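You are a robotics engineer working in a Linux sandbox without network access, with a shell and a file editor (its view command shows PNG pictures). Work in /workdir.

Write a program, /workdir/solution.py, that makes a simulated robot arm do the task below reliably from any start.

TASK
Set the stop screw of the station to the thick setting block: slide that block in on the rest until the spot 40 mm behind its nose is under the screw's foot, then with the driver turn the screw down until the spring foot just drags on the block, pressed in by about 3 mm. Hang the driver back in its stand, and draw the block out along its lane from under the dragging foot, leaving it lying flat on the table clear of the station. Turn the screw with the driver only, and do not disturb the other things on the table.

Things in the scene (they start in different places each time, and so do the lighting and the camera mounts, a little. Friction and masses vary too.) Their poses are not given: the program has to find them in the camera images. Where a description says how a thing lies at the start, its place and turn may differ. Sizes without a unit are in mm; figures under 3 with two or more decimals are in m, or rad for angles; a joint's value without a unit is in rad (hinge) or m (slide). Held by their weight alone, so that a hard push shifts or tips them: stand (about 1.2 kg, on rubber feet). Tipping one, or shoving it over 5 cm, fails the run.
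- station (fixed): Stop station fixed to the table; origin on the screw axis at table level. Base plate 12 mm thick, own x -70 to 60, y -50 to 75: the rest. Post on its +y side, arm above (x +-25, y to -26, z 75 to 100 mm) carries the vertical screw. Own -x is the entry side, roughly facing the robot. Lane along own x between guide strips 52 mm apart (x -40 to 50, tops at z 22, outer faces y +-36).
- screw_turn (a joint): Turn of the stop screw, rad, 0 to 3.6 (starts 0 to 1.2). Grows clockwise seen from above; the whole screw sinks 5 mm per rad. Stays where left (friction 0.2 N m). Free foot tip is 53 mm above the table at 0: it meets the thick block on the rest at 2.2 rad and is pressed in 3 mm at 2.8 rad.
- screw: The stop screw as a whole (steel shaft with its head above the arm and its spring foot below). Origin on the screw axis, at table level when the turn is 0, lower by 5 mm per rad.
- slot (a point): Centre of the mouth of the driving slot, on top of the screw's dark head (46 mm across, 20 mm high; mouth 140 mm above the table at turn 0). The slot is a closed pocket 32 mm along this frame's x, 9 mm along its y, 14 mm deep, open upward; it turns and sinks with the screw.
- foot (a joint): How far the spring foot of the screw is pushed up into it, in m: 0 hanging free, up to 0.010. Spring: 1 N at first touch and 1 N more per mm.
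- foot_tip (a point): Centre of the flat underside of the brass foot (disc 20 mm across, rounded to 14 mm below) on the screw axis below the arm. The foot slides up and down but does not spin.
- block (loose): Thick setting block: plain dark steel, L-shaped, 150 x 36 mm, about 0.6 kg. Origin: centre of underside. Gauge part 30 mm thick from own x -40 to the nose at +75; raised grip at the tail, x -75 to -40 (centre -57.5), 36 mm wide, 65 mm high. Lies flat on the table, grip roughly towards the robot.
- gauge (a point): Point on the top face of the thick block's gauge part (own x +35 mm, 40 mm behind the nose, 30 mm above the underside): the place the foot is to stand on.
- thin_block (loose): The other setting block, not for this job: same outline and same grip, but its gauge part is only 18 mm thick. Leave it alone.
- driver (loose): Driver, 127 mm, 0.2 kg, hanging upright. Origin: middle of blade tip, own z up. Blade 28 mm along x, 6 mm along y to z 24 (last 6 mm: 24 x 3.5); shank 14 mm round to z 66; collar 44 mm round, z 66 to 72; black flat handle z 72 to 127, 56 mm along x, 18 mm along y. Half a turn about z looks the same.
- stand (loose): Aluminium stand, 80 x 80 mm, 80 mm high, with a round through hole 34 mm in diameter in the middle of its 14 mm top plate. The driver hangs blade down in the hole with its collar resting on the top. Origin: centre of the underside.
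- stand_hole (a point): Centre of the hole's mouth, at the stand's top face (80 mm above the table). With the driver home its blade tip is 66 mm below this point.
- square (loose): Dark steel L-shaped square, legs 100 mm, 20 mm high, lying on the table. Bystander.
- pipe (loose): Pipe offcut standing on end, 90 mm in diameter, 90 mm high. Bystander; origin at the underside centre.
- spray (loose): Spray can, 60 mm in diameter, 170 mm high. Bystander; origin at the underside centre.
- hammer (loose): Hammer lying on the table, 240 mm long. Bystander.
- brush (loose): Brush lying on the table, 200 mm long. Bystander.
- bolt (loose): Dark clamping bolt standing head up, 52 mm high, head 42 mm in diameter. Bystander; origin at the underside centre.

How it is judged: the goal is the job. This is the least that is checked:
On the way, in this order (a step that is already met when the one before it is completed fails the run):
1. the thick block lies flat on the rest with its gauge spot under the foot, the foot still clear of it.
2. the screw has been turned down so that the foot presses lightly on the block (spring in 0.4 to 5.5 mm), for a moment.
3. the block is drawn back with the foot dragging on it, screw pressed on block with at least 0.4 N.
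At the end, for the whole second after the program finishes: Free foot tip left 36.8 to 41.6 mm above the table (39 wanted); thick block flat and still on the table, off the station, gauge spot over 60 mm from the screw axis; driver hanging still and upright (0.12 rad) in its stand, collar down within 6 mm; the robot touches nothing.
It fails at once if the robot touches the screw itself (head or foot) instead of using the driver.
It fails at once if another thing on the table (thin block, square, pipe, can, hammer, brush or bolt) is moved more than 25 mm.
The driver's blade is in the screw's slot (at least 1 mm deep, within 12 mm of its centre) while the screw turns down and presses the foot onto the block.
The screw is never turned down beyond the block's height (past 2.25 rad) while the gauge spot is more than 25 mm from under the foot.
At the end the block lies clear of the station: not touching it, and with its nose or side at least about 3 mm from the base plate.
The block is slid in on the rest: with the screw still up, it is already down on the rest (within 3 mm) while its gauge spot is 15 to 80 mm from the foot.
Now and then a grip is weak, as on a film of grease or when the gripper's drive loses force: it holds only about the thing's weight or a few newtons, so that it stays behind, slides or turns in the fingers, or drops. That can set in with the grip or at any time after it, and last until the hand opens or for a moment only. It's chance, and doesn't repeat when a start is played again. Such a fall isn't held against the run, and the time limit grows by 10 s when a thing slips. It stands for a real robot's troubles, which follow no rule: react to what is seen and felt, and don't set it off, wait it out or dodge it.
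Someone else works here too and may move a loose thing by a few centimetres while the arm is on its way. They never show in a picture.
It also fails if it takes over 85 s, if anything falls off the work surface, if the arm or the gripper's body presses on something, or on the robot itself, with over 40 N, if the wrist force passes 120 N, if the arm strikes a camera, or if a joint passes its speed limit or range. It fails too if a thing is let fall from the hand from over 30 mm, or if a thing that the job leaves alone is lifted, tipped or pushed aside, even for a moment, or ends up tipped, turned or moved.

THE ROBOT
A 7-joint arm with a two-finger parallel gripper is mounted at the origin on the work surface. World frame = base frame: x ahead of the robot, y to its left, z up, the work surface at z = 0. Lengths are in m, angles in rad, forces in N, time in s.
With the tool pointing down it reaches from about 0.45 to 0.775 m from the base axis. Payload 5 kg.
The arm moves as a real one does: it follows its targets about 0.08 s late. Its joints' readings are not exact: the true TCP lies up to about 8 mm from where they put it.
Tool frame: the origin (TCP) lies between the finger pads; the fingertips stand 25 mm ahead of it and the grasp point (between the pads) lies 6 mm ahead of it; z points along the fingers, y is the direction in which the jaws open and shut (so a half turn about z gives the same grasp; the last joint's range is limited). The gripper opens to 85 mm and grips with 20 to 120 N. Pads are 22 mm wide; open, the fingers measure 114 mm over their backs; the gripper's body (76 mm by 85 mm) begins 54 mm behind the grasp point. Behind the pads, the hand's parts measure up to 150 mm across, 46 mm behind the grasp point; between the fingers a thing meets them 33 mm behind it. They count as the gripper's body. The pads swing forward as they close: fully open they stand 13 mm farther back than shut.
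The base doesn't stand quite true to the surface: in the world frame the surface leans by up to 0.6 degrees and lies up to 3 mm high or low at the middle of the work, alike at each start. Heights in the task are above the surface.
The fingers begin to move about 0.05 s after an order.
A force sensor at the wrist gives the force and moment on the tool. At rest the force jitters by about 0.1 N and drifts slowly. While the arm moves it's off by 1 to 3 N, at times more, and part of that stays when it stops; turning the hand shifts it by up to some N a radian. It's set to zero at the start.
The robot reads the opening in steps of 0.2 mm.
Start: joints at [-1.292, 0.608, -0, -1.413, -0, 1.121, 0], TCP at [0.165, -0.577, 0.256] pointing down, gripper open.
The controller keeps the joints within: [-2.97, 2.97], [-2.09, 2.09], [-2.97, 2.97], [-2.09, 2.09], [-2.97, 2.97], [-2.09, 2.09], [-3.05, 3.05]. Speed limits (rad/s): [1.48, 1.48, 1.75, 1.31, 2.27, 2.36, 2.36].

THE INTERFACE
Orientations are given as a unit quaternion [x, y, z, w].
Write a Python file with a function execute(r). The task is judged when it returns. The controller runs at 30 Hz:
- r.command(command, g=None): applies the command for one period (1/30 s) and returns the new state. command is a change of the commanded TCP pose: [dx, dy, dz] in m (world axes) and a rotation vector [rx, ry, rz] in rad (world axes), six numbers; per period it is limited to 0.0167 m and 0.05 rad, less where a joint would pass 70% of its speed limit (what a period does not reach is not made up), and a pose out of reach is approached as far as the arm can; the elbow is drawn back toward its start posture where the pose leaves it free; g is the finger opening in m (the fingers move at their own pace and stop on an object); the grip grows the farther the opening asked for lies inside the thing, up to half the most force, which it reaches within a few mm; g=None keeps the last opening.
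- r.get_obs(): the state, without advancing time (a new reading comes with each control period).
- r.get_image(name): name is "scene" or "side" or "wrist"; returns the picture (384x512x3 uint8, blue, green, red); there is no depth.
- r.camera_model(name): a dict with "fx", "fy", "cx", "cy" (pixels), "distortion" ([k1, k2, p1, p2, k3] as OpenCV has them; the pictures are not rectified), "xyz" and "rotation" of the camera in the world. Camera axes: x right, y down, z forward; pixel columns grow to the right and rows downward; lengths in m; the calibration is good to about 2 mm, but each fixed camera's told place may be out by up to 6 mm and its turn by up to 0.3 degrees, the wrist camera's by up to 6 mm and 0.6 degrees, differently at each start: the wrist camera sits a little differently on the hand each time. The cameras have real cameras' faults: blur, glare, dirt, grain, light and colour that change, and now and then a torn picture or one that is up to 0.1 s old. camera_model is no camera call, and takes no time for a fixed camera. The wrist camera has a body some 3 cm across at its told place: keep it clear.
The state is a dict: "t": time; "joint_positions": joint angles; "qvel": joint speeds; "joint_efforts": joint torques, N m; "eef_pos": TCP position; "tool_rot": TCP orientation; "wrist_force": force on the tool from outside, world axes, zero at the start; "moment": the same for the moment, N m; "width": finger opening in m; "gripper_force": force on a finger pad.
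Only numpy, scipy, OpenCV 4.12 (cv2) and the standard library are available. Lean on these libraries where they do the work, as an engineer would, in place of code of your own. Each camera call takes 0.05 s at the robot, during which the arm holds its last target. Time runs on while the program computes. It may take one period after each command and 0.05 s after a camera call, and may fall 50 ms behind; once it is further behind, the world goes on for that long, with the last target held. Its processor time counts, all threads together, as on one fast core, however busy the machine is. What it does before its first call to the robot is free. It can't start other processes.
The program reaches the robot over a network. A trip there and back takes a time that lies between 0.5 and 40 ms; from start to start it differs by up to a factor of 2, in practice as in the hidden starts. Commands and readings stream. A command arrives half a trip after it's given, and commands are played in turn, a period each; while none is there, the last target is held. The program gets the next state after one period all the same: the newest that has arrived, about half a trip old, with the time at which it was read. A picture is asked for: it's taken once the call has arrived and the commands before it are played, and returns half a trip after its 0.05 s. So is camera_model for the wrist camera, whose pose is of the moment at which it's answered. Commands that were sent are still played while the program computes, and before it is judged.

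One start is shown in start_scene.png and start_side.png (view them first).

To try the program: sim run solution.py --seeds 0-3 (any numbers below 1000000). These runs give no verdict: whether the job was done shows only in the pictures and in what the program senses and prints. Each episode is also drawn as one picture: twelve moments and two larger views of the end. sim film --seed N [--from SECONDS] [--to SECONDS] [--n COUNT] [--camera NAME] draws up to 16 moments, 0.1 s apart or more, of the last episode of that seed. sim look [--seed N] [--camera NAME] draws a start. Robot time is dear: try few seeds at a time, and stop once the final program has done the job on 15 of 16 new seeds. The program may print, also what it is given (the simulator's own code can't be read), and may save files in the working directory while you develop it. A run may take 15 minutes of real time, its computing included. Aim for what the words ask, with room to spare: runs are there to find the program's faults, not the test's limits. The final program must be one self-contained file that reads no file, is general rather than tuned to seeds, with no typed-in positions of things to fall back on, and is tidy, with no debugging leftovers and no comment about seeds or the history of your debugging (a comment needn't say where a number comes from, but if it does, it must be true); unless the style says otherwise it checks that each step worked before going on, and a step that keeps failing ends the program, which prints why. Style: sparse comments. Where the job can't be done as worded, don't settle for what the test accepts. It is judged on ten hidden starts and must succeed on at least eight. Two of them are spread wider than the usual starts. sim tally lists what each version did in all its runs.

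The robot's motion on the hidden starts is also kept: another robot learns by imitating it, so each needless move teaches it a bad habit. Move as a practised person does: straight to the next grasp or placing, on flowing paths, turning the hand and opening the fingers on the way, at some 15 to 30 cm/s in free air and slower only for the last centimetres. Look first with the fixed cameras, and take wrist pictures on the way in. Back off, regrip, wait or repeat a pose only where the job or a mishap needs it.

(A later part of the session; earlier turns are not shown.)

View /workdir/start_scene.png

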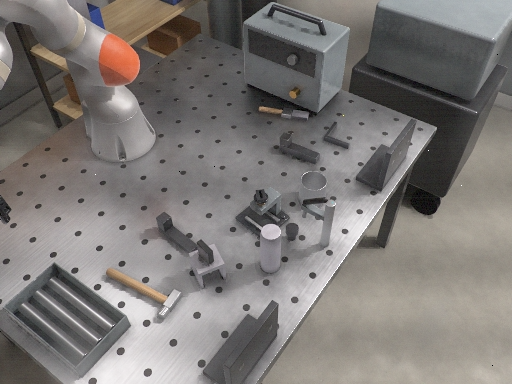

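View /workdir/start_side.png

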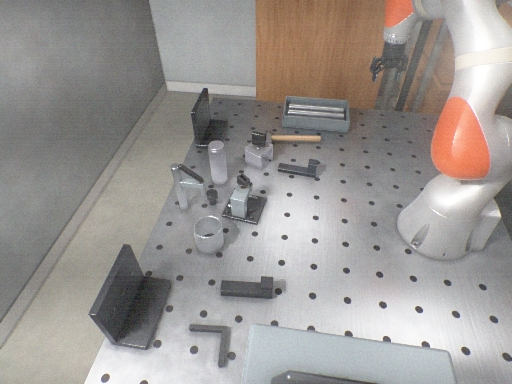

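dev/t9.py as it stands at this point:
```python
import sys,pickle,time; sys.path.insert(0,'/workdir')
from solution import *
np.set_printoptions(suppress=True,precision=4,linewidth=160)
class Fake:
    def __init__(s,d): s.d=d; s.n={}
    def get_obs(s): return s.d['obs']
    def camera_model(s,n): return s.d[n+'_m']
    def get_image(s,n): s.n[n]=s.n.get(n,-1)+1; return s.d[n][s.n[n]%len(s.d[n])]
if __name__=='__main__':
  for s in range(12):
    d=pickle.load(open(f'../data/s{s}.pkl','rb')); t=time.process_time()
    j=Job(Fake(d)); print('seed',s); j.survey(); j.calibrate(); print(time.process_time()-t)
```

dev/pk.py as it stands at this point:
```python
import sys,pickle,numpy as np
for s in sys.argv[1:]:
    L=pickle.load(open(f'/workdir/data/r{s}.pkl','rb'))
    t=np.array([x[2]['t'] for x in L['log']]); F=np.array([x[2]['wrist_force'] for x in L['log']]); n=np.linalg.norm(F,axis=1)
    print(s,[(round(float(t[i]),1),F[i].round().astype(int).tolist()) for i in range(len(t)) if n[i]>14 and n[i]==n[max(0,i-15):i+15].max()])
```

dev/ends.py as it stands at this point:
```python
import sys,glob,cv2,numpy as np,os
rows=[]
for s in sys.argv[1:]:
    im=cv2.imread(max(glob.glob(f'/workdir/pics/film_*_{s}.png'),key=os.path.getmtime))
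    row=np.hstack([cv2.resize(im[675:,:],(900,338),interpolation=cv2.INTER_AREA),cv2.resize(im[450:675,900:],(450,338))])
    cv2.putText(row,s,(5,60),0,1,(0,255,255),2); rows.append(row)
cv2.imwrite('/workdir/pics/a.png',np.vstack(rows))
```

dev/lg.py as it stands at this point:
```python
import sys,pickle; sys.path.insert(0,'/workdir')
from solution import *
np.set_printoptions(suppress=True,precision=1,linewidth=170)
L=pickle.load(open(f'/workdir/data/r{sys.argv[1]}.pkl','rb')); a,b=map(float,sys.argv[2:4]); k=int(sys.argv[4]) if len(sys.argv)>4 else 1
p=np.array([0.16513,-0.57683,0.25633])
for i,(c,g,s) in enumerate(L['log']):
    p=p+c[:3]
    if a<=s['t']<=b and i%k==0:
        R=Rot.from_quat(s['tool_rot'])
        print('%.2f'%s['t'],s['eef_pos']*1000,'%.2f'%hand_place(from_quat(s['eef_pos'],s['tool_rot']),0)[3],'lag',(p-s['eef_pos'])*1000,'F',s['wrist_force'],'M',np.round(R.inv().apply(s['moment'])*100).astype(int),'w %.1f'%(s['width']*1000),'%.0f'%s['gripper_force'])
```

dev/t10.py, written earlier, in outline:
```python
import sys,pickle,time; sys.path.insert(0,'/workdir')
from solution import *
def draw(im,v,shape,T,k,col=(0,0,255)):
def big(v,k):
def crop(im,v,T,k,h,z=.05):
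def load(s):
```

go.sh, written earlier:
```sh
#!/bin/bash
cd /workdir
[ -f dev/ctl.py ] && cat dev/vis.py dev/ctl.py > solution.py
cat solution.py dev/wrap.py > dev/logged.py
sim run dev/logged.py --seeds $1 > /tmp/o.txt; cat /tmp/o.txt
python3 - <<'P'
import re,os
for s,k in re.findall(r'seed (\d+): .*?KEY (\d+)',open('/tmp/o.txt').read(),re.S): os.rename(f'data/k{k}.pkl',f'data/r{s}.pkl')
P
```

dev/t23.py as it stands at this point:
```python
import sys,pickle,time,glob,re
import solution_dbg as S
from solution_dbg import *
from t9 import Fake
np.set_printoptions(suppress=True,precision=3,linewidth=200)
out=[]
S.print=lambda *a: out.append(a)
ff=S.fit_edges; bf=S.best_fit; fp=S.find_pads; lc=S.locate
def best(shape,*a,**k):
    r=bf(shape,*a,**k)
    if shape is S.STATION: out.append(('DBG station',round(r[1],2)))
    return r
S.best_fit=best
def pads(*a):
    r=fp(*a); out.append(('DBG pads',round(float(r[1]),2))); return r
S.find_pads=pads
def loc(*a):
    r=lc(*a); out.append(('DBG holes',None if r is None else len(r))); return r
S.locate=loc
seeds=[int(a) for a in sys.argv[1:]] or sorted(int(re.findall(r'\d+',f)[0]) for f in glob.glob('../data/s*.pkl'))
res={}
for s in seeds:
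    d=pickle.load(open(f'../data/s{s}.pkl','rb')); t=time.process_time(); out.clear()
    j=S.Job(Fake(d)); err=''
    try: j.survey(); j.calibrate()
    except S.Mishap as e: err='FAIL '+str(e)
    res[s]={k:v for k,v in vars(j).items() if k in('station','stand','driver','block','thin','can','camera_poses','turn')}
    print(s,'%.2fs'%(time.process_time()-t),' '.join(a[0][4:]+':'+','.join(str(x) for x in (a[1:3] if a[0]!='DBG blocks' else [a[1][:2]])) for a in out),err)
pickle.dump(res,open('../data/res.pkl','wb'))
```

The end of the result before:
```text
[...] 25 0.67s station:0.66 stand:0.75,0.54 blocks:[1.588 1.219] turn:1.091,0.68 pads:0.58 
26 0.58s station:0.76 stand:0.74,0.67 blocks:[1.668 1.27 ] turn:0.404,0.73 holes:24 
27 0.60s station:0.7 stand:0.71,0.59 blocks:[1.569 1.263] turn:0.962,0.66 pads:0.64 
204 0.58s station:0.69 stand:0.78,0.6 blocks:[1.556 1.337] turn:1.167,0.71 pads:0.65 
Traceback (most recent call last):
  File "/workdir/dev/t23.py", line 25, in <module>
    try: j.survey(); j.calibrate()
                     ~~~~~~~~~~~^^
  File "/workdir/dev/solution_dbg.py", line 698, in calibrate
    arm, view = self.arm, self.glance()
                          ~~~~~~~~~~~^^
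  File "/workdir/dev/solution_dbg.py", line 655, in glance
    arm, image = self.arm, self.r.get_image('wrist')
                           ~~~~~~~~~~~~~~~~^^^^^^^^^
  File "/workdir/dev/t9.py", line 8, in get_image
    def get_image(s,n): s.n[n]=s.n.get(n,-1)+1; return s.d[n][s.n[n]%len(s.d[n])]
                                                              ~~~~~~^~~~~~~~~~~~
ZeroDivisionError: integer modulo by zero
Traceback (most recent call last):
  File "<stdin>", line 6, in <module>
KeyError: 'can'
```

```bash
cd /workdir/dev; sed -i "s/try: j.survey(); j.calibrate()/try: j.survey(); d['wrist'] and j.calibrate()/" t23.py; python3 t23.py | tail -41 | sed 's/holes:[0-9]* //g'; python3 - <<'P'
import pickle,numpy as np
a,b=[pickle.load(open(f'/workdir/data/{n}.pkl','rb')) for n in ('res0','res')]
for s in a:
    for k in ('station','stand','driver','block','thin','can'):
        if a[s].get(k) is not None and np.linalg.norm((a[s][k]-b[s][k])[:2,3])>.002: print(s,k,a[s][k][:2,3].round(3),b[s][k][:2,3].round(3))
for k in ('station','stand','block','thin','can'):
    c=np.array([b[s][k][:2,3] for s in b]); c[:,1]=abs(c[:,1]); print(k,c.min(0).round(3),c.max(0).round(3), np.linalg.norm(c,axis=1).min().round(3),np.linalg.norm(c,axis=1).max().round(3))
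P
```

```text
205 0.52s station:0.59 stand:0.67,0.64 blocks:[1.545 1.226] turn:0.039,0.66 
300 0.58s station:0.63 stand:0.73,0.71 blocks:[1.697 1.303] turn:0.133,0.69 pads:0.61 
301 0.61s station:0.68 stand:0.6,0.59 blocks:[1.604 1.271] turn:0.293,0.65 pads:0.54 
302 0.55s station:0.73 stand:0.81,0.71 blocks:[1.576 1.264] turn:0.763,0.66 pads:0.65 
303 0.61s station:0.72 stand:0.79,0.65 blocks:[1.518 1.22 ] turn:0.626,0.65 pads:0.64 
304 0.54s station:0.67 stand:0.75,0.6 blocks:[1.588 1.412] turn:1.237,0.71 pads:0.67 
305 0.57s station:0.69 stand:0.77,0.66 blocks:[1.581 1.257] turn:0.258,0.71 pads:0.51 
306 0.58s station:0.76 stand:0.77,0.67 blocks:[1.555 1.25 ] turn:0.347,0.69 pads:0.51 
307 0.61s station:0.65 stand:0.73,0.56 blocks:[1.498 1.226] turn:0.844,0.67 pads:0.55 
308 0.60s station:0.74 stand:0.71,0.52 blocks:[1.539 1.284] turn:1.1,0.69 pads:0.66 
309 0.62s station:0.78 stand:0.75,0.67 blocks:[1.563 1.207] turn:0.642,0.68 pads:0.63 
310 0.57s station:0.68 stand:0.72,0.71 blocks:[1.576 1.28 ] turn:1.035,0.7 pads:0.7 
311 0.61s station:0.69 stand:0.67,0.58 blocks:[1.609 1.235] turn:0.978,0.72 pads:0.59 
312 0.61s station:0.61 stand:0.77,0.65 blocks:[1.601 1.239] turn:0.326,0.64 pads:0.66 
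313 0.60s station:0.69 stand:0.74,0.6 blocks:[1.672 1.222] turn:0.785,0.69 pads:0.49 
314 0.56s station:0.72 stand:0.77,0.63 blocks:[1.547 1.199] turn:0.883,0.7 pads:0.48 
315 0.55s station:0.71 stand:0.69,0.71 blocks:[1.63  1.269] turn:0.289,0.55 pads:0.59 
316 0.61s station:0.73 stand:0.73,0.67 blocks:[1.426 1.142] turn:0.875,0.68 pads:0.64 
317 0.63s station:0.72 stand:0.69,0.68 blocks:[1.676 1.319] turn:1.096,0.67 pads:0.59 
318 0.58s station:0.63 stand:0.75,0.69 blocks:[1.627 1.268] turn:1.174,0.67 pads:0.53 
319 0.63s station:0.58 stand:0.77,0.68 blocks:[1.542 1.201] turn:0.081,0.68 pads:0.58 
320 0.55s station:0.72 stand:0.74,0.61 blocks:[1.596 1.216] turn:0.956,0.74 pads:0.62 
321 0.60s station:0.73 stand:0.76,0.53 blocks:[1.553 1.241] turn:0.052,0.73 pads:0.59 
322 0.56s station:0.68 stand:0.69,0.64 blocks:[1.667 1.311] turn:1.011,0.69 pads:0.7 
323 0.55s station:0.74 stand:0.76,0.61 blocks:[1.639 1.216] turn:0.375,0.68 pads:0.51 
324 0.57s station:0.7 stand:0.78,0.7 blocks:[1.661 1.294] turn:0.722,0.67 pads:0.66 
325 0.54s station:0.7 stand:0.74,0.62 blocks:[1.656 1.243] turn:0.989,0.74 pads:0.59 
326 0.58s station:0.67 stand:0.78,0.63 blocks:[1.479 1.187] turn:0.929,0.68 pads:0.62 
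327 0.58s station:0.6 stand:0.76,0.61 blocks:[1.482 1.205] turn:1.072,0.72 pads:0.69 
328 0.56s station:0.76 stand:0.74,0.63 blocks:[1.597 1.24 ] turn:0.738,0.66 pads:0.52 
329 0.55s station:0.75 stand:0.68,0.67 blocks:[1.554 1.207] turn:0.82,0.69 pads:0.4 
330 0.64s station:0.62 stand:0.66,0.54 blocks:[1.618 1.28 ] turn:0.117,0.62 pads:0.57 
331 0.57s station:0.7 stand:0.71,0.6 blocks:[1.537 1.199] turn:0.8,0.73 pads:0.61 
332 0.56s station:0.74 stand:0.8,0.58 blocks:[1.641 1.282] turn:0.083,0.66 pads:0.59 
333 0.56s station:0.74 stand:0.78,0.64 blocks:[1.634 1.235] turn:0.86,0.69 pads:0.43 
334 0.57s station:0.74 stand:0.84,0.64 blocks:[1.652 1.252] turn:0.362,0.69 pads:0.47 
335 0.60s station:0.68 stand:0.75,0.55 blocks:[1.661 1.262] turn:0.504,0.69 pads:0.68 
336 0.61s station:0.74 stand:0.68,0.53 blocks:[1.66  1.345] turn:0.073,0.7 pads:0.62 
337 0.60s station:0.74 stand:0.78,0.79 blocks:[1.667 1.263] turn:0.213,0.68 pads:0.68 
338 0.54s station:0.73 stand:0.74,0.57 blocks:[1.578 1.216] turn:0.559,0.7 pads:0.66 
339 0.58s station:0.74 stand:0.73,0.6 blocks:[1.53  1.248] turn:0.889,0.68 pads:0.52 
6 can [ 0.744 -0.188] [ 0.748 -0.192]
9 can [ 0.732 -0.132] [ 0.728 -0.128]
21 can [ 0.756 -0.112] [ 0.76  -0.112]
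22 can [ 0.74  -0.132] [ 0.744 -0.136]
24 can [ 0.8  -0.14] [ 0.796 -0.144]
27 can [ 0.752 -0.1  ] [ 0.756 -0.104]
302 can [ 0.768 -0.16 ] [ 0.764 -0.156]
306 can [ 0.748 -0.224] [ 0.752 -0.228]
311 can [ 0.76  -0.128] [ 0.76  -0.132]
312 can [ 0.784 -0.152] [ 0.784 -0.156]
333 can [ 0.76  -0.136] [ 0.764 -0.136]
station [0.496 0.   ] [0.708 0.147] 0.498 0.71
stand [0.52  0.201] [0.668 0.443] 0.578 0.725
block [0.343 0.138] [0.613 0.384] 0.433 0.654
thin [0.356 0.143] [0.518 0.304] 0.408 0.599
can [0.712 0.072] [0.832 0.228] 0.725 0.848
```

```bash
cd /workdir/dev; python3 - <<'P'
from t9 import *
b=pickle.load(open('/workdir/data/res.pkl','rb'))
def gap(A,sa,B,lo,hi):
    o=apply(inv(B)@A,sa.points)[:,:2]; return norm(o-np.clip(o,lo,hi),axis=1).min()
rows=[]
for s,r in b.items():
    st=r['station']; g=apply(r['block'],(GRIP_X,0,0))
    rows.append((s,norm(st[:2,3]),wrap(yaw_of(st)-azimuth(st)),gap(r['thin'],THIN,st,(-.235,-.018),(0,.018)),gap(r['block'],THICK,r['stand'],(-.04,-.04),(.04,.04)),gap(r['block'],THICK,st,(-.07,-.05),(.06,.075)),norm(g[:2]),norm((r['can']-st)[:2,3]),norm((r['stand']-st)[:2,3]),norm((r['stand']-r['can'])[:2,3]),norm(r['stand'][:2,3])))
rows=np.array(rows)
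for k,n in enumerate('station relyaw thin-lane block-stand block-station gripradius can-station stand-station stand-can standr'.split(),1):
    o=np.argsort(rows[:,k]); print(n,[(int(rows[i,0]),round(float(rows[i,k]),3)) for i in o[:7]],'max',rows[o[-1],[0,k]])
print(np.sort(rows[:,1]).round(2))
P
```

```text
station [(337, 0.498), (310, 0.506), (321, 0.512), (315, 0.526), (27, 0.529), (323, 0.535), (326, 0.543)] max [205.       0.7103]
relyaw [(312, -0.307), (2, -0.3), (23, -0.275), (336, -0.268), (330, -0.193), (302, -0.16), (10, -0.157)] max [309.       0.3183]
thin-lane [(309, 0.069), (336, 0.071), (333, 0.091), (330, 0.093), (2, 0.094), (24, 0.1), (314, 0.109)] max [302.       0.3033]
block-stand [(315, 0.01), (9, 0.024), (327, 0.029), (6, 0.032), (20, 0.032), (308, 0.033), (333, 0.034)] max [25.      0.7014]
block-station [(8, 0.03), (316, 0.047), (306, 0.05), (305, 0.056), (27, 0.06), (6, 0.061), (10, 0.064)] max [23.      0.3176]
gripradius [(321, 0.393), (310, 0.393), (20, 0.397), (307, 0.406), (323, 0.406), (27, 0.416), (1, 0.424)] max [25.      0.6157]
can-station [(9, 0.128), (300, 0.129), (327, 0.137), (205, 0.139), (318, 0.14), (325, 0.142), (307, 0.15)] max [321.       0.3658]
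stand-station [(23, 0.153), (309, 0.17), (305, 0.177), (24, 0.195), (336, 0.21), (326, 0.216), (320, 0.217)] max [327.       0.4901]
stand-can [(205, 0.16), (326, 0.173), (305, 0.19), (332, 0.206), (314, 0.211), (339, 0.212), (304, 0.218)] max [11.      0.6706]
standr [(320, 0.578), (3, 0.582), (5, 0.598), (20, 0.599), (26, 0.601), (309, 0.609), (307, 0.61)] max [9.     0.7246]
[0.5  0.51 0.51 0.53 0.53 0.54 0.54 0.55 0.55 0.55 0.56 0.56 0.56 0.57 0.57 0.57 0.58 0.58 0.58 0.59 0.59 0.59 0.6  0.6  0.61 0.61 0.61 0.62 0.62 0.62 0.62
 0.63 0.64 0.64 0.64 0.64 0.64 0.64 0.65 0.65 0.65 0.65 0.65 0.65 0.66 0.66 0.66 0.67 0.67 0.67 0.67 0.67 0.68 0.69 0.7  0.7  0.7  0.7  0.7  0.7  0.7  0.71]
```

```bash
cd /workdir; dev/go.sh 337,315,205 ""; cd dev; python3 pk.py 337 315 205; python3 ends.py 337 315 205
```

```text
seed 337: ran (17.68 s, 1.12 s of it while the program computed)
  peaks (forces smoothed over 0.04 s; joint_speed as a share of its limit): {'wrist_N': 49.92, 'joint_speed': 0.48}
  printed:
      0.6 DBG stand 0.78 0.79 [0.6122 0.2948 0.     0.     0.     0.3143] [0.0002 0.0007 0.014  0.     0.     0.2598]
      0.7 DBG blocks [1.6653 1.2361 1.2045]
      0.7 DBG turn 0.206 0.68
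      2.9 DBG block False 0.75 [ 1.0775 -0.5578  0.      0.      0.      3.2944]
      4.4 DBG glance [0.67 0.58 0.55 0.5  0.57] 1.2
      4.8 insert_block: the block slipped or met something on the way
      7.4 DBG block True 0.77 [-1.4242 -7.851   0.      0.      0.     -1.7323]
      9.0 DBG glance [0.68 0.64 0.6  0.53 0.46] 0.4
     10.1 insert_block: the block slipped or met something on the way
     12.4 DBG block True 0.78 [   3.6669   -1.5433    8.7555    0.0461 -119.4289   -1.3448]
     13.9 insert_block: the block is not between the fingers
     14.9 DBG block False 0.77 [ -6.5708   4.6239   0.1905  -0.063    5.6367 -20.248 ]
     16.4 insert_block: the block is not between the fingers
     16.4 Stopped: insert_block keeps failing: the block is not between the fingers
    KEY 1233127
seed 315: ran (32.98 s, 1.22 s of it while the program computed)
  peaks (forces smoothed over 0.04 s; joint_speed as a share of its limit): {'wrist_N': 9.69, 'joint_speed': 0.59}
  printed:
      0.6 DBG stand 0.69 0.71 [0.5951 0.3506 0.     0.     0.     0.3139] [ 0.0007 -0.0001  0.014   0.      0.      1.1467]
      0.7 DBG blocks [1.6278 1.2152 1.1455]
      0.7 DBG turn 0.286 0.55
      4.7 DBG block False 0.76 [-0.6047 -0.2489  0.      0.      0.      4.2917]
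      6.3 DBG glance [0.7  0.62 0.64 0.52 0.45] 3.9
      9.7 DBG block False 0.49 [ 3.1362 -1.7638  0.      0.      0.     -5.2932]
      9.9 DBG block True 0.49 [ 3.1362 -1.7638  0.      0.      0.     -5.2932]
     12.2 DBG stand 0.68 0.64 [0.5957 0.3493 0.     0.     0.     0.321 ] [0.0007 0.0007 0.014  0.     0.     1.127 ]
     13.9 DBG glance [0.59 0.52 0.5  0.44] 0.4
     16.0 DBG hold 0.54 [ -0.4786  -0.8883 -11.9354]
     16.1 DBG block False 0.58 [-3.2957  0.7075  0.      0.      0.     -2.0045]
     16.1 DBG turn 0.261 0.61
     16.1 DBG aim 0.77 0.1 0.4 0.023
     17.4 DBG depth 0.01100000000000001
     20.0 DBG turn 2.786 0.56
     20.7 DBG glance [0.63 0.55 0.5  0.45] 0.4
     22.5 DBG hold 0.57 [-0.6591  0.7108 11.0419]
     22.5 DBG empty stand 0.58 [0.4855 0.498  0.     0.     0.     3.4809]
     24.1 DBG hung 0.0006000000000000033
     24.3 DBG stand 0.64 0.63 [0.5959 0.3493 0.     0.     0.     0.3132] [-0.0001  0.0006  0.014  -0.     -0.     -1.825 ]
     26.8 DBG block False 0.65 [ 0.8652  0.1822  0.      0.      0.     -9.9872]
     31.1 DBG block False 0.68 [ 0.8171  1.1449  0.      0.      0.     13.3128]
     31.7 Done: the screw stands at 2.79 rad
    KEY 1251352
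seed 205: ran (30.25 s, 1.07 s of it while the program computed)
  peaks (forces smoothed over 0.04 s; joint_speed as a share of its limit): {'wrist_N': 9.51, 'joint_speed': 0.57}; upsets: ['block was moved 21 mm at 3.6 s']
  printed:
      0.5 DBG stand 0.67 0.64 [ 0.6139 -0.2826  0.      0.      0.     -0.0641] [-0.0009  0.0004  0.014   0.      0.      0.7779]
      0.7 DBG blocks [1.5453 1.2261 1.2016]
      0.7 DBG turn 0.039 0.66
      4.6 DBG block False 0.79 [  3.8564 -21.1594   0.       0.       0.       3.8116]
      6.1 DBG glance [0.77 0.69 0.57 0.48 0.39] 2.1
      9.2 DBG block False 0.58 [ 0.2579 -0.5201  0.      0.      0.     -6.5153]
     10.9 DBG stand 0.65 0.65 [ 0.6139 -0.2825  0.      0.      0.     -0.0645] [-0.0008  0.0003  0.014   0.      0.      0.7737]
     12.6 DBG glance [0.5  0.44 0.36 0.3 ] 1.4
     14.4 DBG hold 0.51 [  1.4256  -0.3873 -18.6164]
     14.5 DBG block False 0.6 [-0.3694  0.2109  0.      0.      0.     -3.4307]
     14.5 DBG turn 0.033 0.66
     14.5 DBG aim 0.7 -0.3 0.4 0.01
     15.8 DBG depth 0.01100000000000001
     18.5 DBG turn 2.771 0.6
     19.3 DBG glance [0.58 0.63 0.61 0.56] 5.6
     20.9 DBG hold 0.43 [  2.8169   2.4157 -11.9284]
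     21.0 DBG hold wide 0.48 [ 0.7688  1.5238 13.1116]
     21.0 DBG empty stand 0.65 [-0.0887  0.1626  0.      0.      0.      3.0697]
     22.6 DBG hung 0.0006000000000000033
     22.9 DBG stand 0.52 0.6 [ 0.6134 -0.2825  0.      0.      0.     -0.0575] [ 0.     -0.002   0.014   0.      0.      1.4396]
     25.0 DBG block False 0.68 [-0.2558 -0.3122  0.      0.      0.      4.9881]
     28.4 DBG block False 0.7 [0.2787 0.4831 0.     0.     0.     7.9587]
     28.9 Done: the screw stands at 2.77 rad
    KEY 1227011
seed 205 drawn, picture: /workdir/pics/film_99_205.png
seed 315 drawn, picture: /workdir/pics/film_99_315.png
seed 337 drawn, picture: /workdir/pics/film_99_337.png
3 run
337 [(4.9, [-5, 21, -7]), (13.6, [-2, 6, 45]), (16.0, [-3, 5, 51])]
315 []
205 []
```

```bash
cd /workdir/dev; python3 lg.py 337 4.1 5.6 2; python3 lg.py 337 8.8 11 2; python3 lg.py 337 13.2 14 2; sim film --seed 337 --from 4.2 --to 14 --n 16 --camera wrist
```

View /workdir/pics/film_99_337.png

```text
4.11 [ 397.6 -313.5   57.3] 0.11 lag [-0.1  0.   0.4] F [ 1.5 -0.1  2.5] M [-9 21  3] w 35.2 60
4.17 [ 397.5 -313.4   57.6] 0.11 lag [ 0.  -0.1  2.5] F [ 1.2 -0.  -5.9] M [-2 43  3] w 35.2 60
4.24 [ 397.3 -313.3   59.4] 0.11 lag [ 0.2 -0.1  5.8] F [ 0.5  0.2 -7.3] M [ 0 33  2] w 35.2 60
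4.31 [ 397.3 -313.3   63.5] 0.11 lag [0.  0.4 9.2] F [ 0.7 -0.1 -7.4] M [-2 35  3] w 35.2 60
4.38 [ 397.1 -312.8   70.1] 0.11 lag [-0.6  2.9 10.9] F [ 0.9 -0.6 -6.5] M [-8 34  3] w 35.2 60
4.51 [ 396.4 -309.6   80.8] 0.11 lag [-1.8  7.1  6.8] F [ 2.1 -3.3 -7.7] M [-25  38   5] w 35.2 60
4.58 [ 394.9 -304.4   85.5] 0.11 lag [-3.5 14.3  6. ] F [ 2.2 -4.1 -5.3] M [-28  37   5] w 35.2 60
4.64 [ 392.4 -293.9   89.8] 0.12 lag [-5.1 20.   3.2] F [ 2.  -2.8 -3.8] M [-22  35   4] w 35.2 60
4.71 [ 388.7 -279.2   92.2] 0.12 lag [-6.1 23.1  1.2] F [ 1.6 -1.6 -5. ] M [-15  34   3] w 35.2 60
4.78 [ 384.4 -262.    93.1] 0.13 lag [-6.5 24.   0.4] F [ 2.8 -1.  -2.8] M [-6 60  3] w 35.2 56
4.84 [ 379.6 -244.1   93.3] 0.13 lag [-0.  -0.3  0. ] F [-2.7  2.  -8. ] M [20 -1  2] w 35.1 64
4.91 [ 378.7 -240.1   93.3] 0.14 lag [  3.  -13.   -0.5] F [-0.4 10.4 -5.9] M [ 97  31 -11] w 35.1 65
4.97 [ 380.8 -248.6   92.9] 0.13 lag [ 1.  -4.5 -2. ] F [ 2.1 -4.5 -5. ] M [-44  39   7] w 35.1 65
5.04 [ 381.3 -250.9   91.3] 0.13 lag [ 0.6 -2.1 -3.3] F [ 1.4 -0.9 -5. ] M [-8 33  4] w 35.1 65
5.11 [ 381.3 -251.3   88.8] 0.13 lag [ 0.6 -1.8 -2.9] F [ 1.3 -0.1 -5.6] M [ 0 34  3] w 35.1 65
5.17 [ 381.4 -251.2   86.6] 0.13 lag [ 0.5 -1.8 -2. ] F [ 1.   0.  -5.5] M [ 1 35  2] w 35.1 65
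5.24 [ 381.3 -251.3   85. ] 0.13 lag [ 0.6 -1.8 -1.7] F [ 1.1  0.1 -5.3] M [ 1 35  3] w 35.1 65
5.31 [ 381.3 -251.2   83.6] 0.13 lag [ 0.5 -1.8 -1.7] F [ 1.3  0.2 -5.5] M [ 0 35  3] w 35.1 65
5.38 [ 381.4 -251.2   82.3] 0.13 lag [ 0.5 -1.8 -1.7] F [ 1.1 -0.  -5.4] M [ 1 34  3] w 35.1 65
5.44 [ 381.3 -251.2   80.9] 0.13 lag [ 0.5 -1.8 -1.7] F [ 0.9  0.1 -5.3] M [ 0 34  3] w 35.1 65
5.51 [ 381.4 -251.2   79.6] 0.13 lag [ 0.5 -1.8 -1.7] F [ 1.1  0.1 -5.8] M [ 0 33  2] w 35.1 65
5.58 [ 381.3 -251.2   78.2] 0.13 lag [ 0.5 -1.8 -1.7] F [ 1.2 -0.3 -5.7] M [ 1 34  1] w 35.1 65
8.85 [ 379.1 -251.5   63.5] 0.13 lag [ 0.4 -1.3  9.1] F [ 0.8  0.2 -7.7] M [-2 35  3] w 35.2 60
8.92 [ 378.9 -251.    70. ] 0.13 lag [-0.1  1.2 10.8] F [ 1.  -0.8 -6.8] M [-8 34  3] w 35.2 60
9.05 [ 378.3 -247.8   80.8] 0.14 lag [-1.3  5.4  6.7] F [ 2.1 -2.6 -8.2] M [-25  37   5] w 35.2 60
9.12 [ 377.  -242.5   85.5] 0.14 lag [-2.9 12.6  6. ] F [ 2.3 -3.8 -5.5] M [-28  33   6] w 35.2 60
9.18 [ 374.6 -232.    89.8] 0.14 lag [-4.4 18.3  3.2] F [ 1.1 -2.6 -4.2] M [-23  32   4] w 35.2 60
9.25 [ 371.1 -217.3   92.2] 0.15 lag [-5.2 21.4  1.2] F [ 1.1 -2.  -4.7] M [-12  34   2] w 35.2 60
9.32 [ 367.1 -200.1   93.1] 0.15 lag [-5.4 21.6  0.4] F [ 2.  -0.2 -5.8] M [-1 33  2] w 35.2 60
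9.38 [ 362.9 -182.7   93.3] 0.16 lag [-4.8 19.8  0.2] F [ 1.7  0.5 -5.8] M [ 7 33  1] w 35.2 60
9.45 [ 359.  -166.6   93.5] 0.16 lag [-3.9 17.   0.2] F [ 1.1  1.4 -5.9] M [13 31  0] w 35.2 60
9.52 [ 355.8 -152.5   93.5] 0.17 lag [-3.  14.2  0.2] F [ 1.3  1.4 -5.6] M [11 32  2] w 35.2 60
9.58 [ 353.3 -140.5   93.6] 0.17 lag [-2.3 12.4  0.1] F [ 1.3  0.7 -6. ] M [ 9 32  1] w 35.2 60
9.65 [ 351.2 -129.9   93.7] 0.17 lag [-2.1 11.7  0.1] F [ 0.5  0.2 -5.9] M [ 3 33  1] w 35.2 60
9.72 [ 349.3 -119.8   93.8] 0.17 lag [-2.  11.5  0.1] F [ 1.2 -0.2 -5.9] M [ 0 33  0] w 35.2 60
9.78 [ 347.5 -109.9   93.8] 0.17 lag [-1.9 11.1 -0. ] F [ 1.  -0.3 -6.1] M [ 2 34  2] w 35.2 60
9.85 [ 345.7 -100.4   93.7] 0.17 lag [-1.6  9.5 -0.7] F [ 1.3  0.1 -5.8] M [ 6 32  2] w 35.2 60
9.92 [344.2 -92.   93.1] 0.17 lag [-1.1  6.6 -1.9] F [ 1.   1.  -5.2] M [10 31  1] w 35.2 60
9.98 [343.1 -85.8  91.7] 0.17 lag [-0.6  3.2 -3.3] F [ 1.6  1.6 -3.1] M [17 58  0] w 35.2 59
10.05 [342.4 -82.   89.2] 0.17 lag [-0.   0.4 -4.5] F [-0.5 -0.4  3.9] M [-20  63  23] w 34.9 70
10.12 [342.2 -80.8  87.1] 0.17 lag [ 0.6 -3.   2.1] F [ 0.5  1.3 -0.1] M [ -5 139  16] w 34.9 70
10.18 [342.4 -81.6  88.5] 0.17 lag [ 0.3 -2.1  0.3] F [ 1.4  0.4 -0.6] M [10 78 -7] w 34.9 69
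10.25 [342.4 -81.9  88.7] 0.17 lag [ 0.3 -1.8 -0.9] F [ 0.7  0.8 -2.1] M [15 58 -7] w 34.9 69
10.32 [342.4 -82.   88.1] 0.17 lag [ 0.4 -1.8 -1.6] F [-0.2  0.1  1.2] M [ 7 48 -3] w 34.9 69
10.38 [342.4 -82.   87. ] 0.17 lag [ 0.4 -1.7 -1.8] F [-1.1 -0.2  5.9] M [ 6 60  0] w 34.9 70
10.45 [342.4 -82.   85.7] 0.17 lag [ 0.4 -1.7 -1.9] F [-1.1 -0.7  5.4] M [-5 68  5] w 34.9 70
10.52 [342.4 -82.1  84.4] 0.17 lag [ 0.4 -1.7 -1.9] F [-1.3 -0.5  5.5] M [ 3 69 -1] w 34.9 70
10.58 [342.4 -82.   83.1] 0.17 lag [ 0.4 -1.7 -1.9] F [-1.3 -0.9  6.2] M [-4 61  4] w 34.9 70
10.65 [342.5 -82.   81.7] 0.17 lag [ 0.4 -1.7 -1.9] F [-0.6 -0.2  5.2] M [ 3 61 -1] w 34.9 70
10.72 [342.4 -82.   80.4] 0.17 lag [ 0.4 -1.7 -1.9] F [-1.4 -0.5  6.2] M [-3 64  3] w 34.9 70
10.78 [342.5 -82.   79.1] 0.17 lag [ 0.4 -1.7 -1.9] F [-0.8 -0.4  4.6] M [-7 69  6] w 34.9 70
10.85 [342.5 -82.   77.7] 0.17 lag [ 0.4 -1.7 -1.9] F [-1.6 -0.2  6.6] M [-2 64  2] w 34.9 71
10.92 [342.5 -82.   76.4] 0.17 lag [ 0.4 -1.7 -1.9] F [-0.8  0.4  3.9] M [ 5 75  1] w 34.9 71
10.98 [342.5 -82.   75.1] 0.17 lag [ 0.3 -1.7 -1.9] F [-1.8 -0.2  6.5] M [ 0 68  0] w 34.9 71
13.22 [368.7 -88.6  65.7] 0.17 lag [ 0.3 -1.7 -4.8] F [ 1.1 -0.1 -1.4] M [ 0 18  2] w 48.9 0
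13.29 [368.7 -88.5  62.1] 0.17 lag [ 0.3 -1.7 -2.3] F [ 2.2  0.6 -0. ] M [ 5 34  3] w 48.9 1
13.36 [368.6 -88.5  60.4] 0.17 lag [ 0.4 -1.8 -0.7] F [2.  0.5 0.5] M [ 6 31  3] w 48.9 1
13.43 [368.6 -88.5  59.8] 0.17 lag [ 0.4 -1.8 -0.2] F [2.  0.1 0.8] M [ 6 32  4] w 48.9 1
13.49 [368.5 -88.5  59.7] 0.17 lag [ 0.4 -1.8 -0.1] F [-0.9  5.4  6.8] M [130 -24  -5] w 40.7 4
13.56 [368.4 -88.3  59.8] 0.17 lag [ 0.6 -1.9 -0.2] F [-2.1  7.5 32.3] M [ 233 -113  -15] w 30.9 16
13.62 [368.7 -88.4  60.1] 0.17 lag [ 0.3 -1.8 -0.5] F [-1.6  5.8 45.1] M [ 233 -130  -20] w 22.2 39
13.69 [368.7 -88.3  60.2] 0.17 lag [ 0.3 -1.9 -0.5] F [-1.2  5.6 43.3] M [ 212 -127  -18] w 21.7 40
13.76 [368.8 -88.8  60.1] 0.17 lag [ 0.2 -1.5 -0.4] F [ 0.7 -7.3 24.5] M [-97 -85  -1] w 30.1 13
13.82 [368.7 -88.8  59.9] 0.17 lag [ 0.2 -1.5 -0.2] F [ 1.2 -1.9  2.9] M [-30   0   1] w 39.9 2
13.89 [368.6 -88.6  59.7] 0.17 lag [ 0.4 -1.7 -0.1] F [ 1.1  0.2 -0.2] M [ 1 14  3] w 49.9 0
13.96 [368.5 -88.5  59.7] 0.17 lag [ 0.4 -1.7  0. ] F [ 1.2 -0.  -0.1] M [ 0 16  3] w 55.9 0
picture: /workdir/dev/pics/part_1_337.png
```

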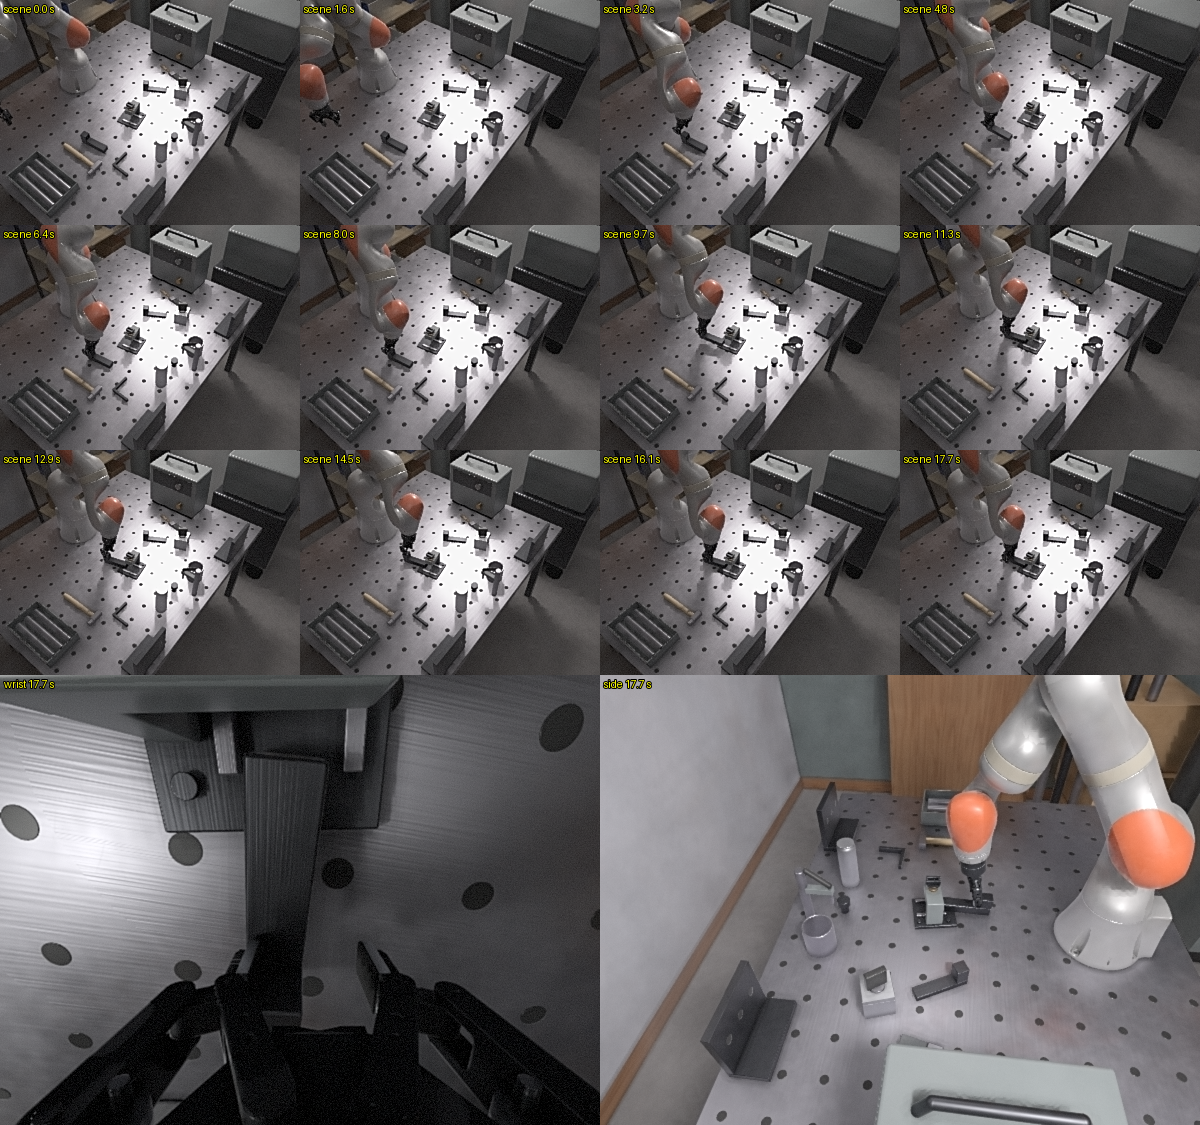

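```bash
cd /workdir/dev; cat lg.py; python3 lg.py 337 4.65 4.95 1; python3 lg.py 337 9.85 10.15 1; python3 - <<'P'
from t10 import *
L,cal=load(337)
for k in ('station','block'): print(k,untwist(L['vars'][k])*1e3)
print([(n,round(o['t'],1)) for n,_,o in L['pics']])
P
cd ..; sim film --seed 337 --from 9.6 --to 11.1 --n 16 --camera wrist
```

```text
import sys,pickle; sys.path.insert(0,'/workdir')
from solution import *
np.set_printoptions(suppress=True,precision=1,linewidth=170)
L=pickle.load(open(f'/workdir/data/r{sys.argv[1]}.pkl','rb')); a,b=map(float,sys.argv[2:4]); k=int(sys.argv[4]) if len(sys.argv)>4 else 1
p=np.array([0.16513,-0.57683,0.25633])
for i,(c,g,s) in enumerate(L['log']):
    p=p+c[:3]
    if a<=s['t']<=b and i%k==0:
        R=Rot.from_quat(s['tool_rot'])
        print('%.2f'%s['t'],s['eef_pos']*1000,'%.2f'%hand_place(from_quat(s['eef_pos'],s['tool_rot']),0)[3],'lag',(p-s['eef_pos'])*1000,'F',s['wrist_force'],'M',np.round(R.inv().apply(s['moment'])*100).astype(int),'w %.1f'%(s['width']*1000),'%.0f'%s['gripper_force'])
4.67 [ 390.6 -287.    91.3] 0.12 lag [-5.6 21.9  2.1] F [ 1.4 -2.2 -4.2] M [-19  34   4] w 35.2 60
4.71 [ 388.7 -279.2   92.2] 0.12 lag [-6.1 23.1  1.2] F [ 1.6 -1.6 -5. ] M [-15  34   3] w 35.2 60
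4.74 [ 386.6 -270.8   92.8] 0.12 lag [-6.3 23.7  0.7] F [ 2.9 -1.  -2.2] M [-14  57   6] w 35.2 60
4.78 [ 384.4 -262.    93.1] 0.13 lag [-6.5 24.   0.4] F [ 2.8 -1.  -2.8] M [-6 60  3] w 35.2 56
4.81 [ 381.9 -253.1   93.2] 0.13 lag [-6.4 24.1  0.4] F [ 2.1  0.  -5.1] M [ 3 93  1] w 35.1 65
4.84 [ 379.6 -244.1   93.3] 0.13 lag [-0.  -0.3  0. ] F [-2.7  2.  -8. ] M [20 -1  2] w 35.1 64
4.88 [ 378.1 -238.5   93.3] 0.14 lag [  3.7 -14.6  -0.2] F [-5.2 21.4 -6.6] M [203  -8 -23] w 35.1 65
4.91 [ 378.7 -240.1   93.3] 0.14 lag [  3.  -13.   -0.5] F [-0.4 10.4 -5.9] M [ 97  31 -11] w 35.1 65
4.94 [ 380.  -245.    93.1] 0.14 lag [ 1.8 -8.1 -1.1] F [ 2.5 -3.6 -5.8] M [-41  47   7] w 35.1 65
9.85 [ 345.7 -100.4   93.7] 0.17 lag [-1.6  9.5 -0.7] F [ 1.3  0.1 -5.8] M [ 6 32  2] w 35.2 60
9.88 [344.9 -96.   93.5] 0.17 lag [-1.4  8.2 -1.2] F [ 1.3  0.3 -6. ] M [ 8 33  1] w 35.2 60
9.92 [344.2 -92.   93.1] 0.17 lag [-1.1  6.6 -1.9] F [ 1.   1.  -5.2] M [10 31  1] w 35.2 60
9.95 [343.6 -88.6  92.5] 0.17 lag [-0.8  4.9 -2.6] F [ 0.9  1.2 -4.8] M [12 32  2] w 35.2 60
9.98 [343.1 -85.8  91.7] 0.17 lag [-0.6  3.2 -3.3] F [ 1.6  1.6 -3.1] M [17 58  0] w 35.2 59
10.02 [342.8 -83.6  90.6] 0.17 lag [-0.3  1.6 -4. ] F [ 2.4  1.2 -3.2] M [30 55  0] w 35.2 53
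10.05 [342.4 -82.   89.2] 0.17 lag [-0.   0.4 -4.5] F [-0.5 -0.4  3.9] M [-20  63  23] w 34.9 70
10.08 [342.3 -81.1  87.7] 0.17 lag [ 0.5 -2.7  1.5] F [ 0.4 -0.6  4.7] M [-12  88  14] w 34.9 70
10.12 [342.2 -80.8  87.1] 0.17 lag [ 0.6 -3.   2.1] F [ 0.5  1.3 -0.1] M [ -5 139  16] w 34.9 70
10.15 [342.3 -81.2  87.8] 0.17 lag [ 0.4 -2.5  1.3] F [2.1 1.4 1.1] M [ 27 110 -13] w 34.9 70
station [495.9 -50.6   0.    0.    0.  177.1]
block [ 393.6  -67.1    8.2   11.3 -113.3  155.6]
[('scene', 0.1), ('scene', 0.1), ('side', 0.2), ('side', 0.3), ('wrist', 0.8), ('scene', 2.7), ('side', 2.7), ('wrist', 2.8), ('wrist', 4.4), ('scene', 7.1), ('side', 7.1), ('wrist', 7.2), ('wrist', 9.0), ('scene', 12.1), ('side', 12.1), ('wrist', 12.2), ('scene', 14.7), ('side', 14.8), ('wrist', 14.8)]
picture: /workdir/pics/part_6_337.png
```

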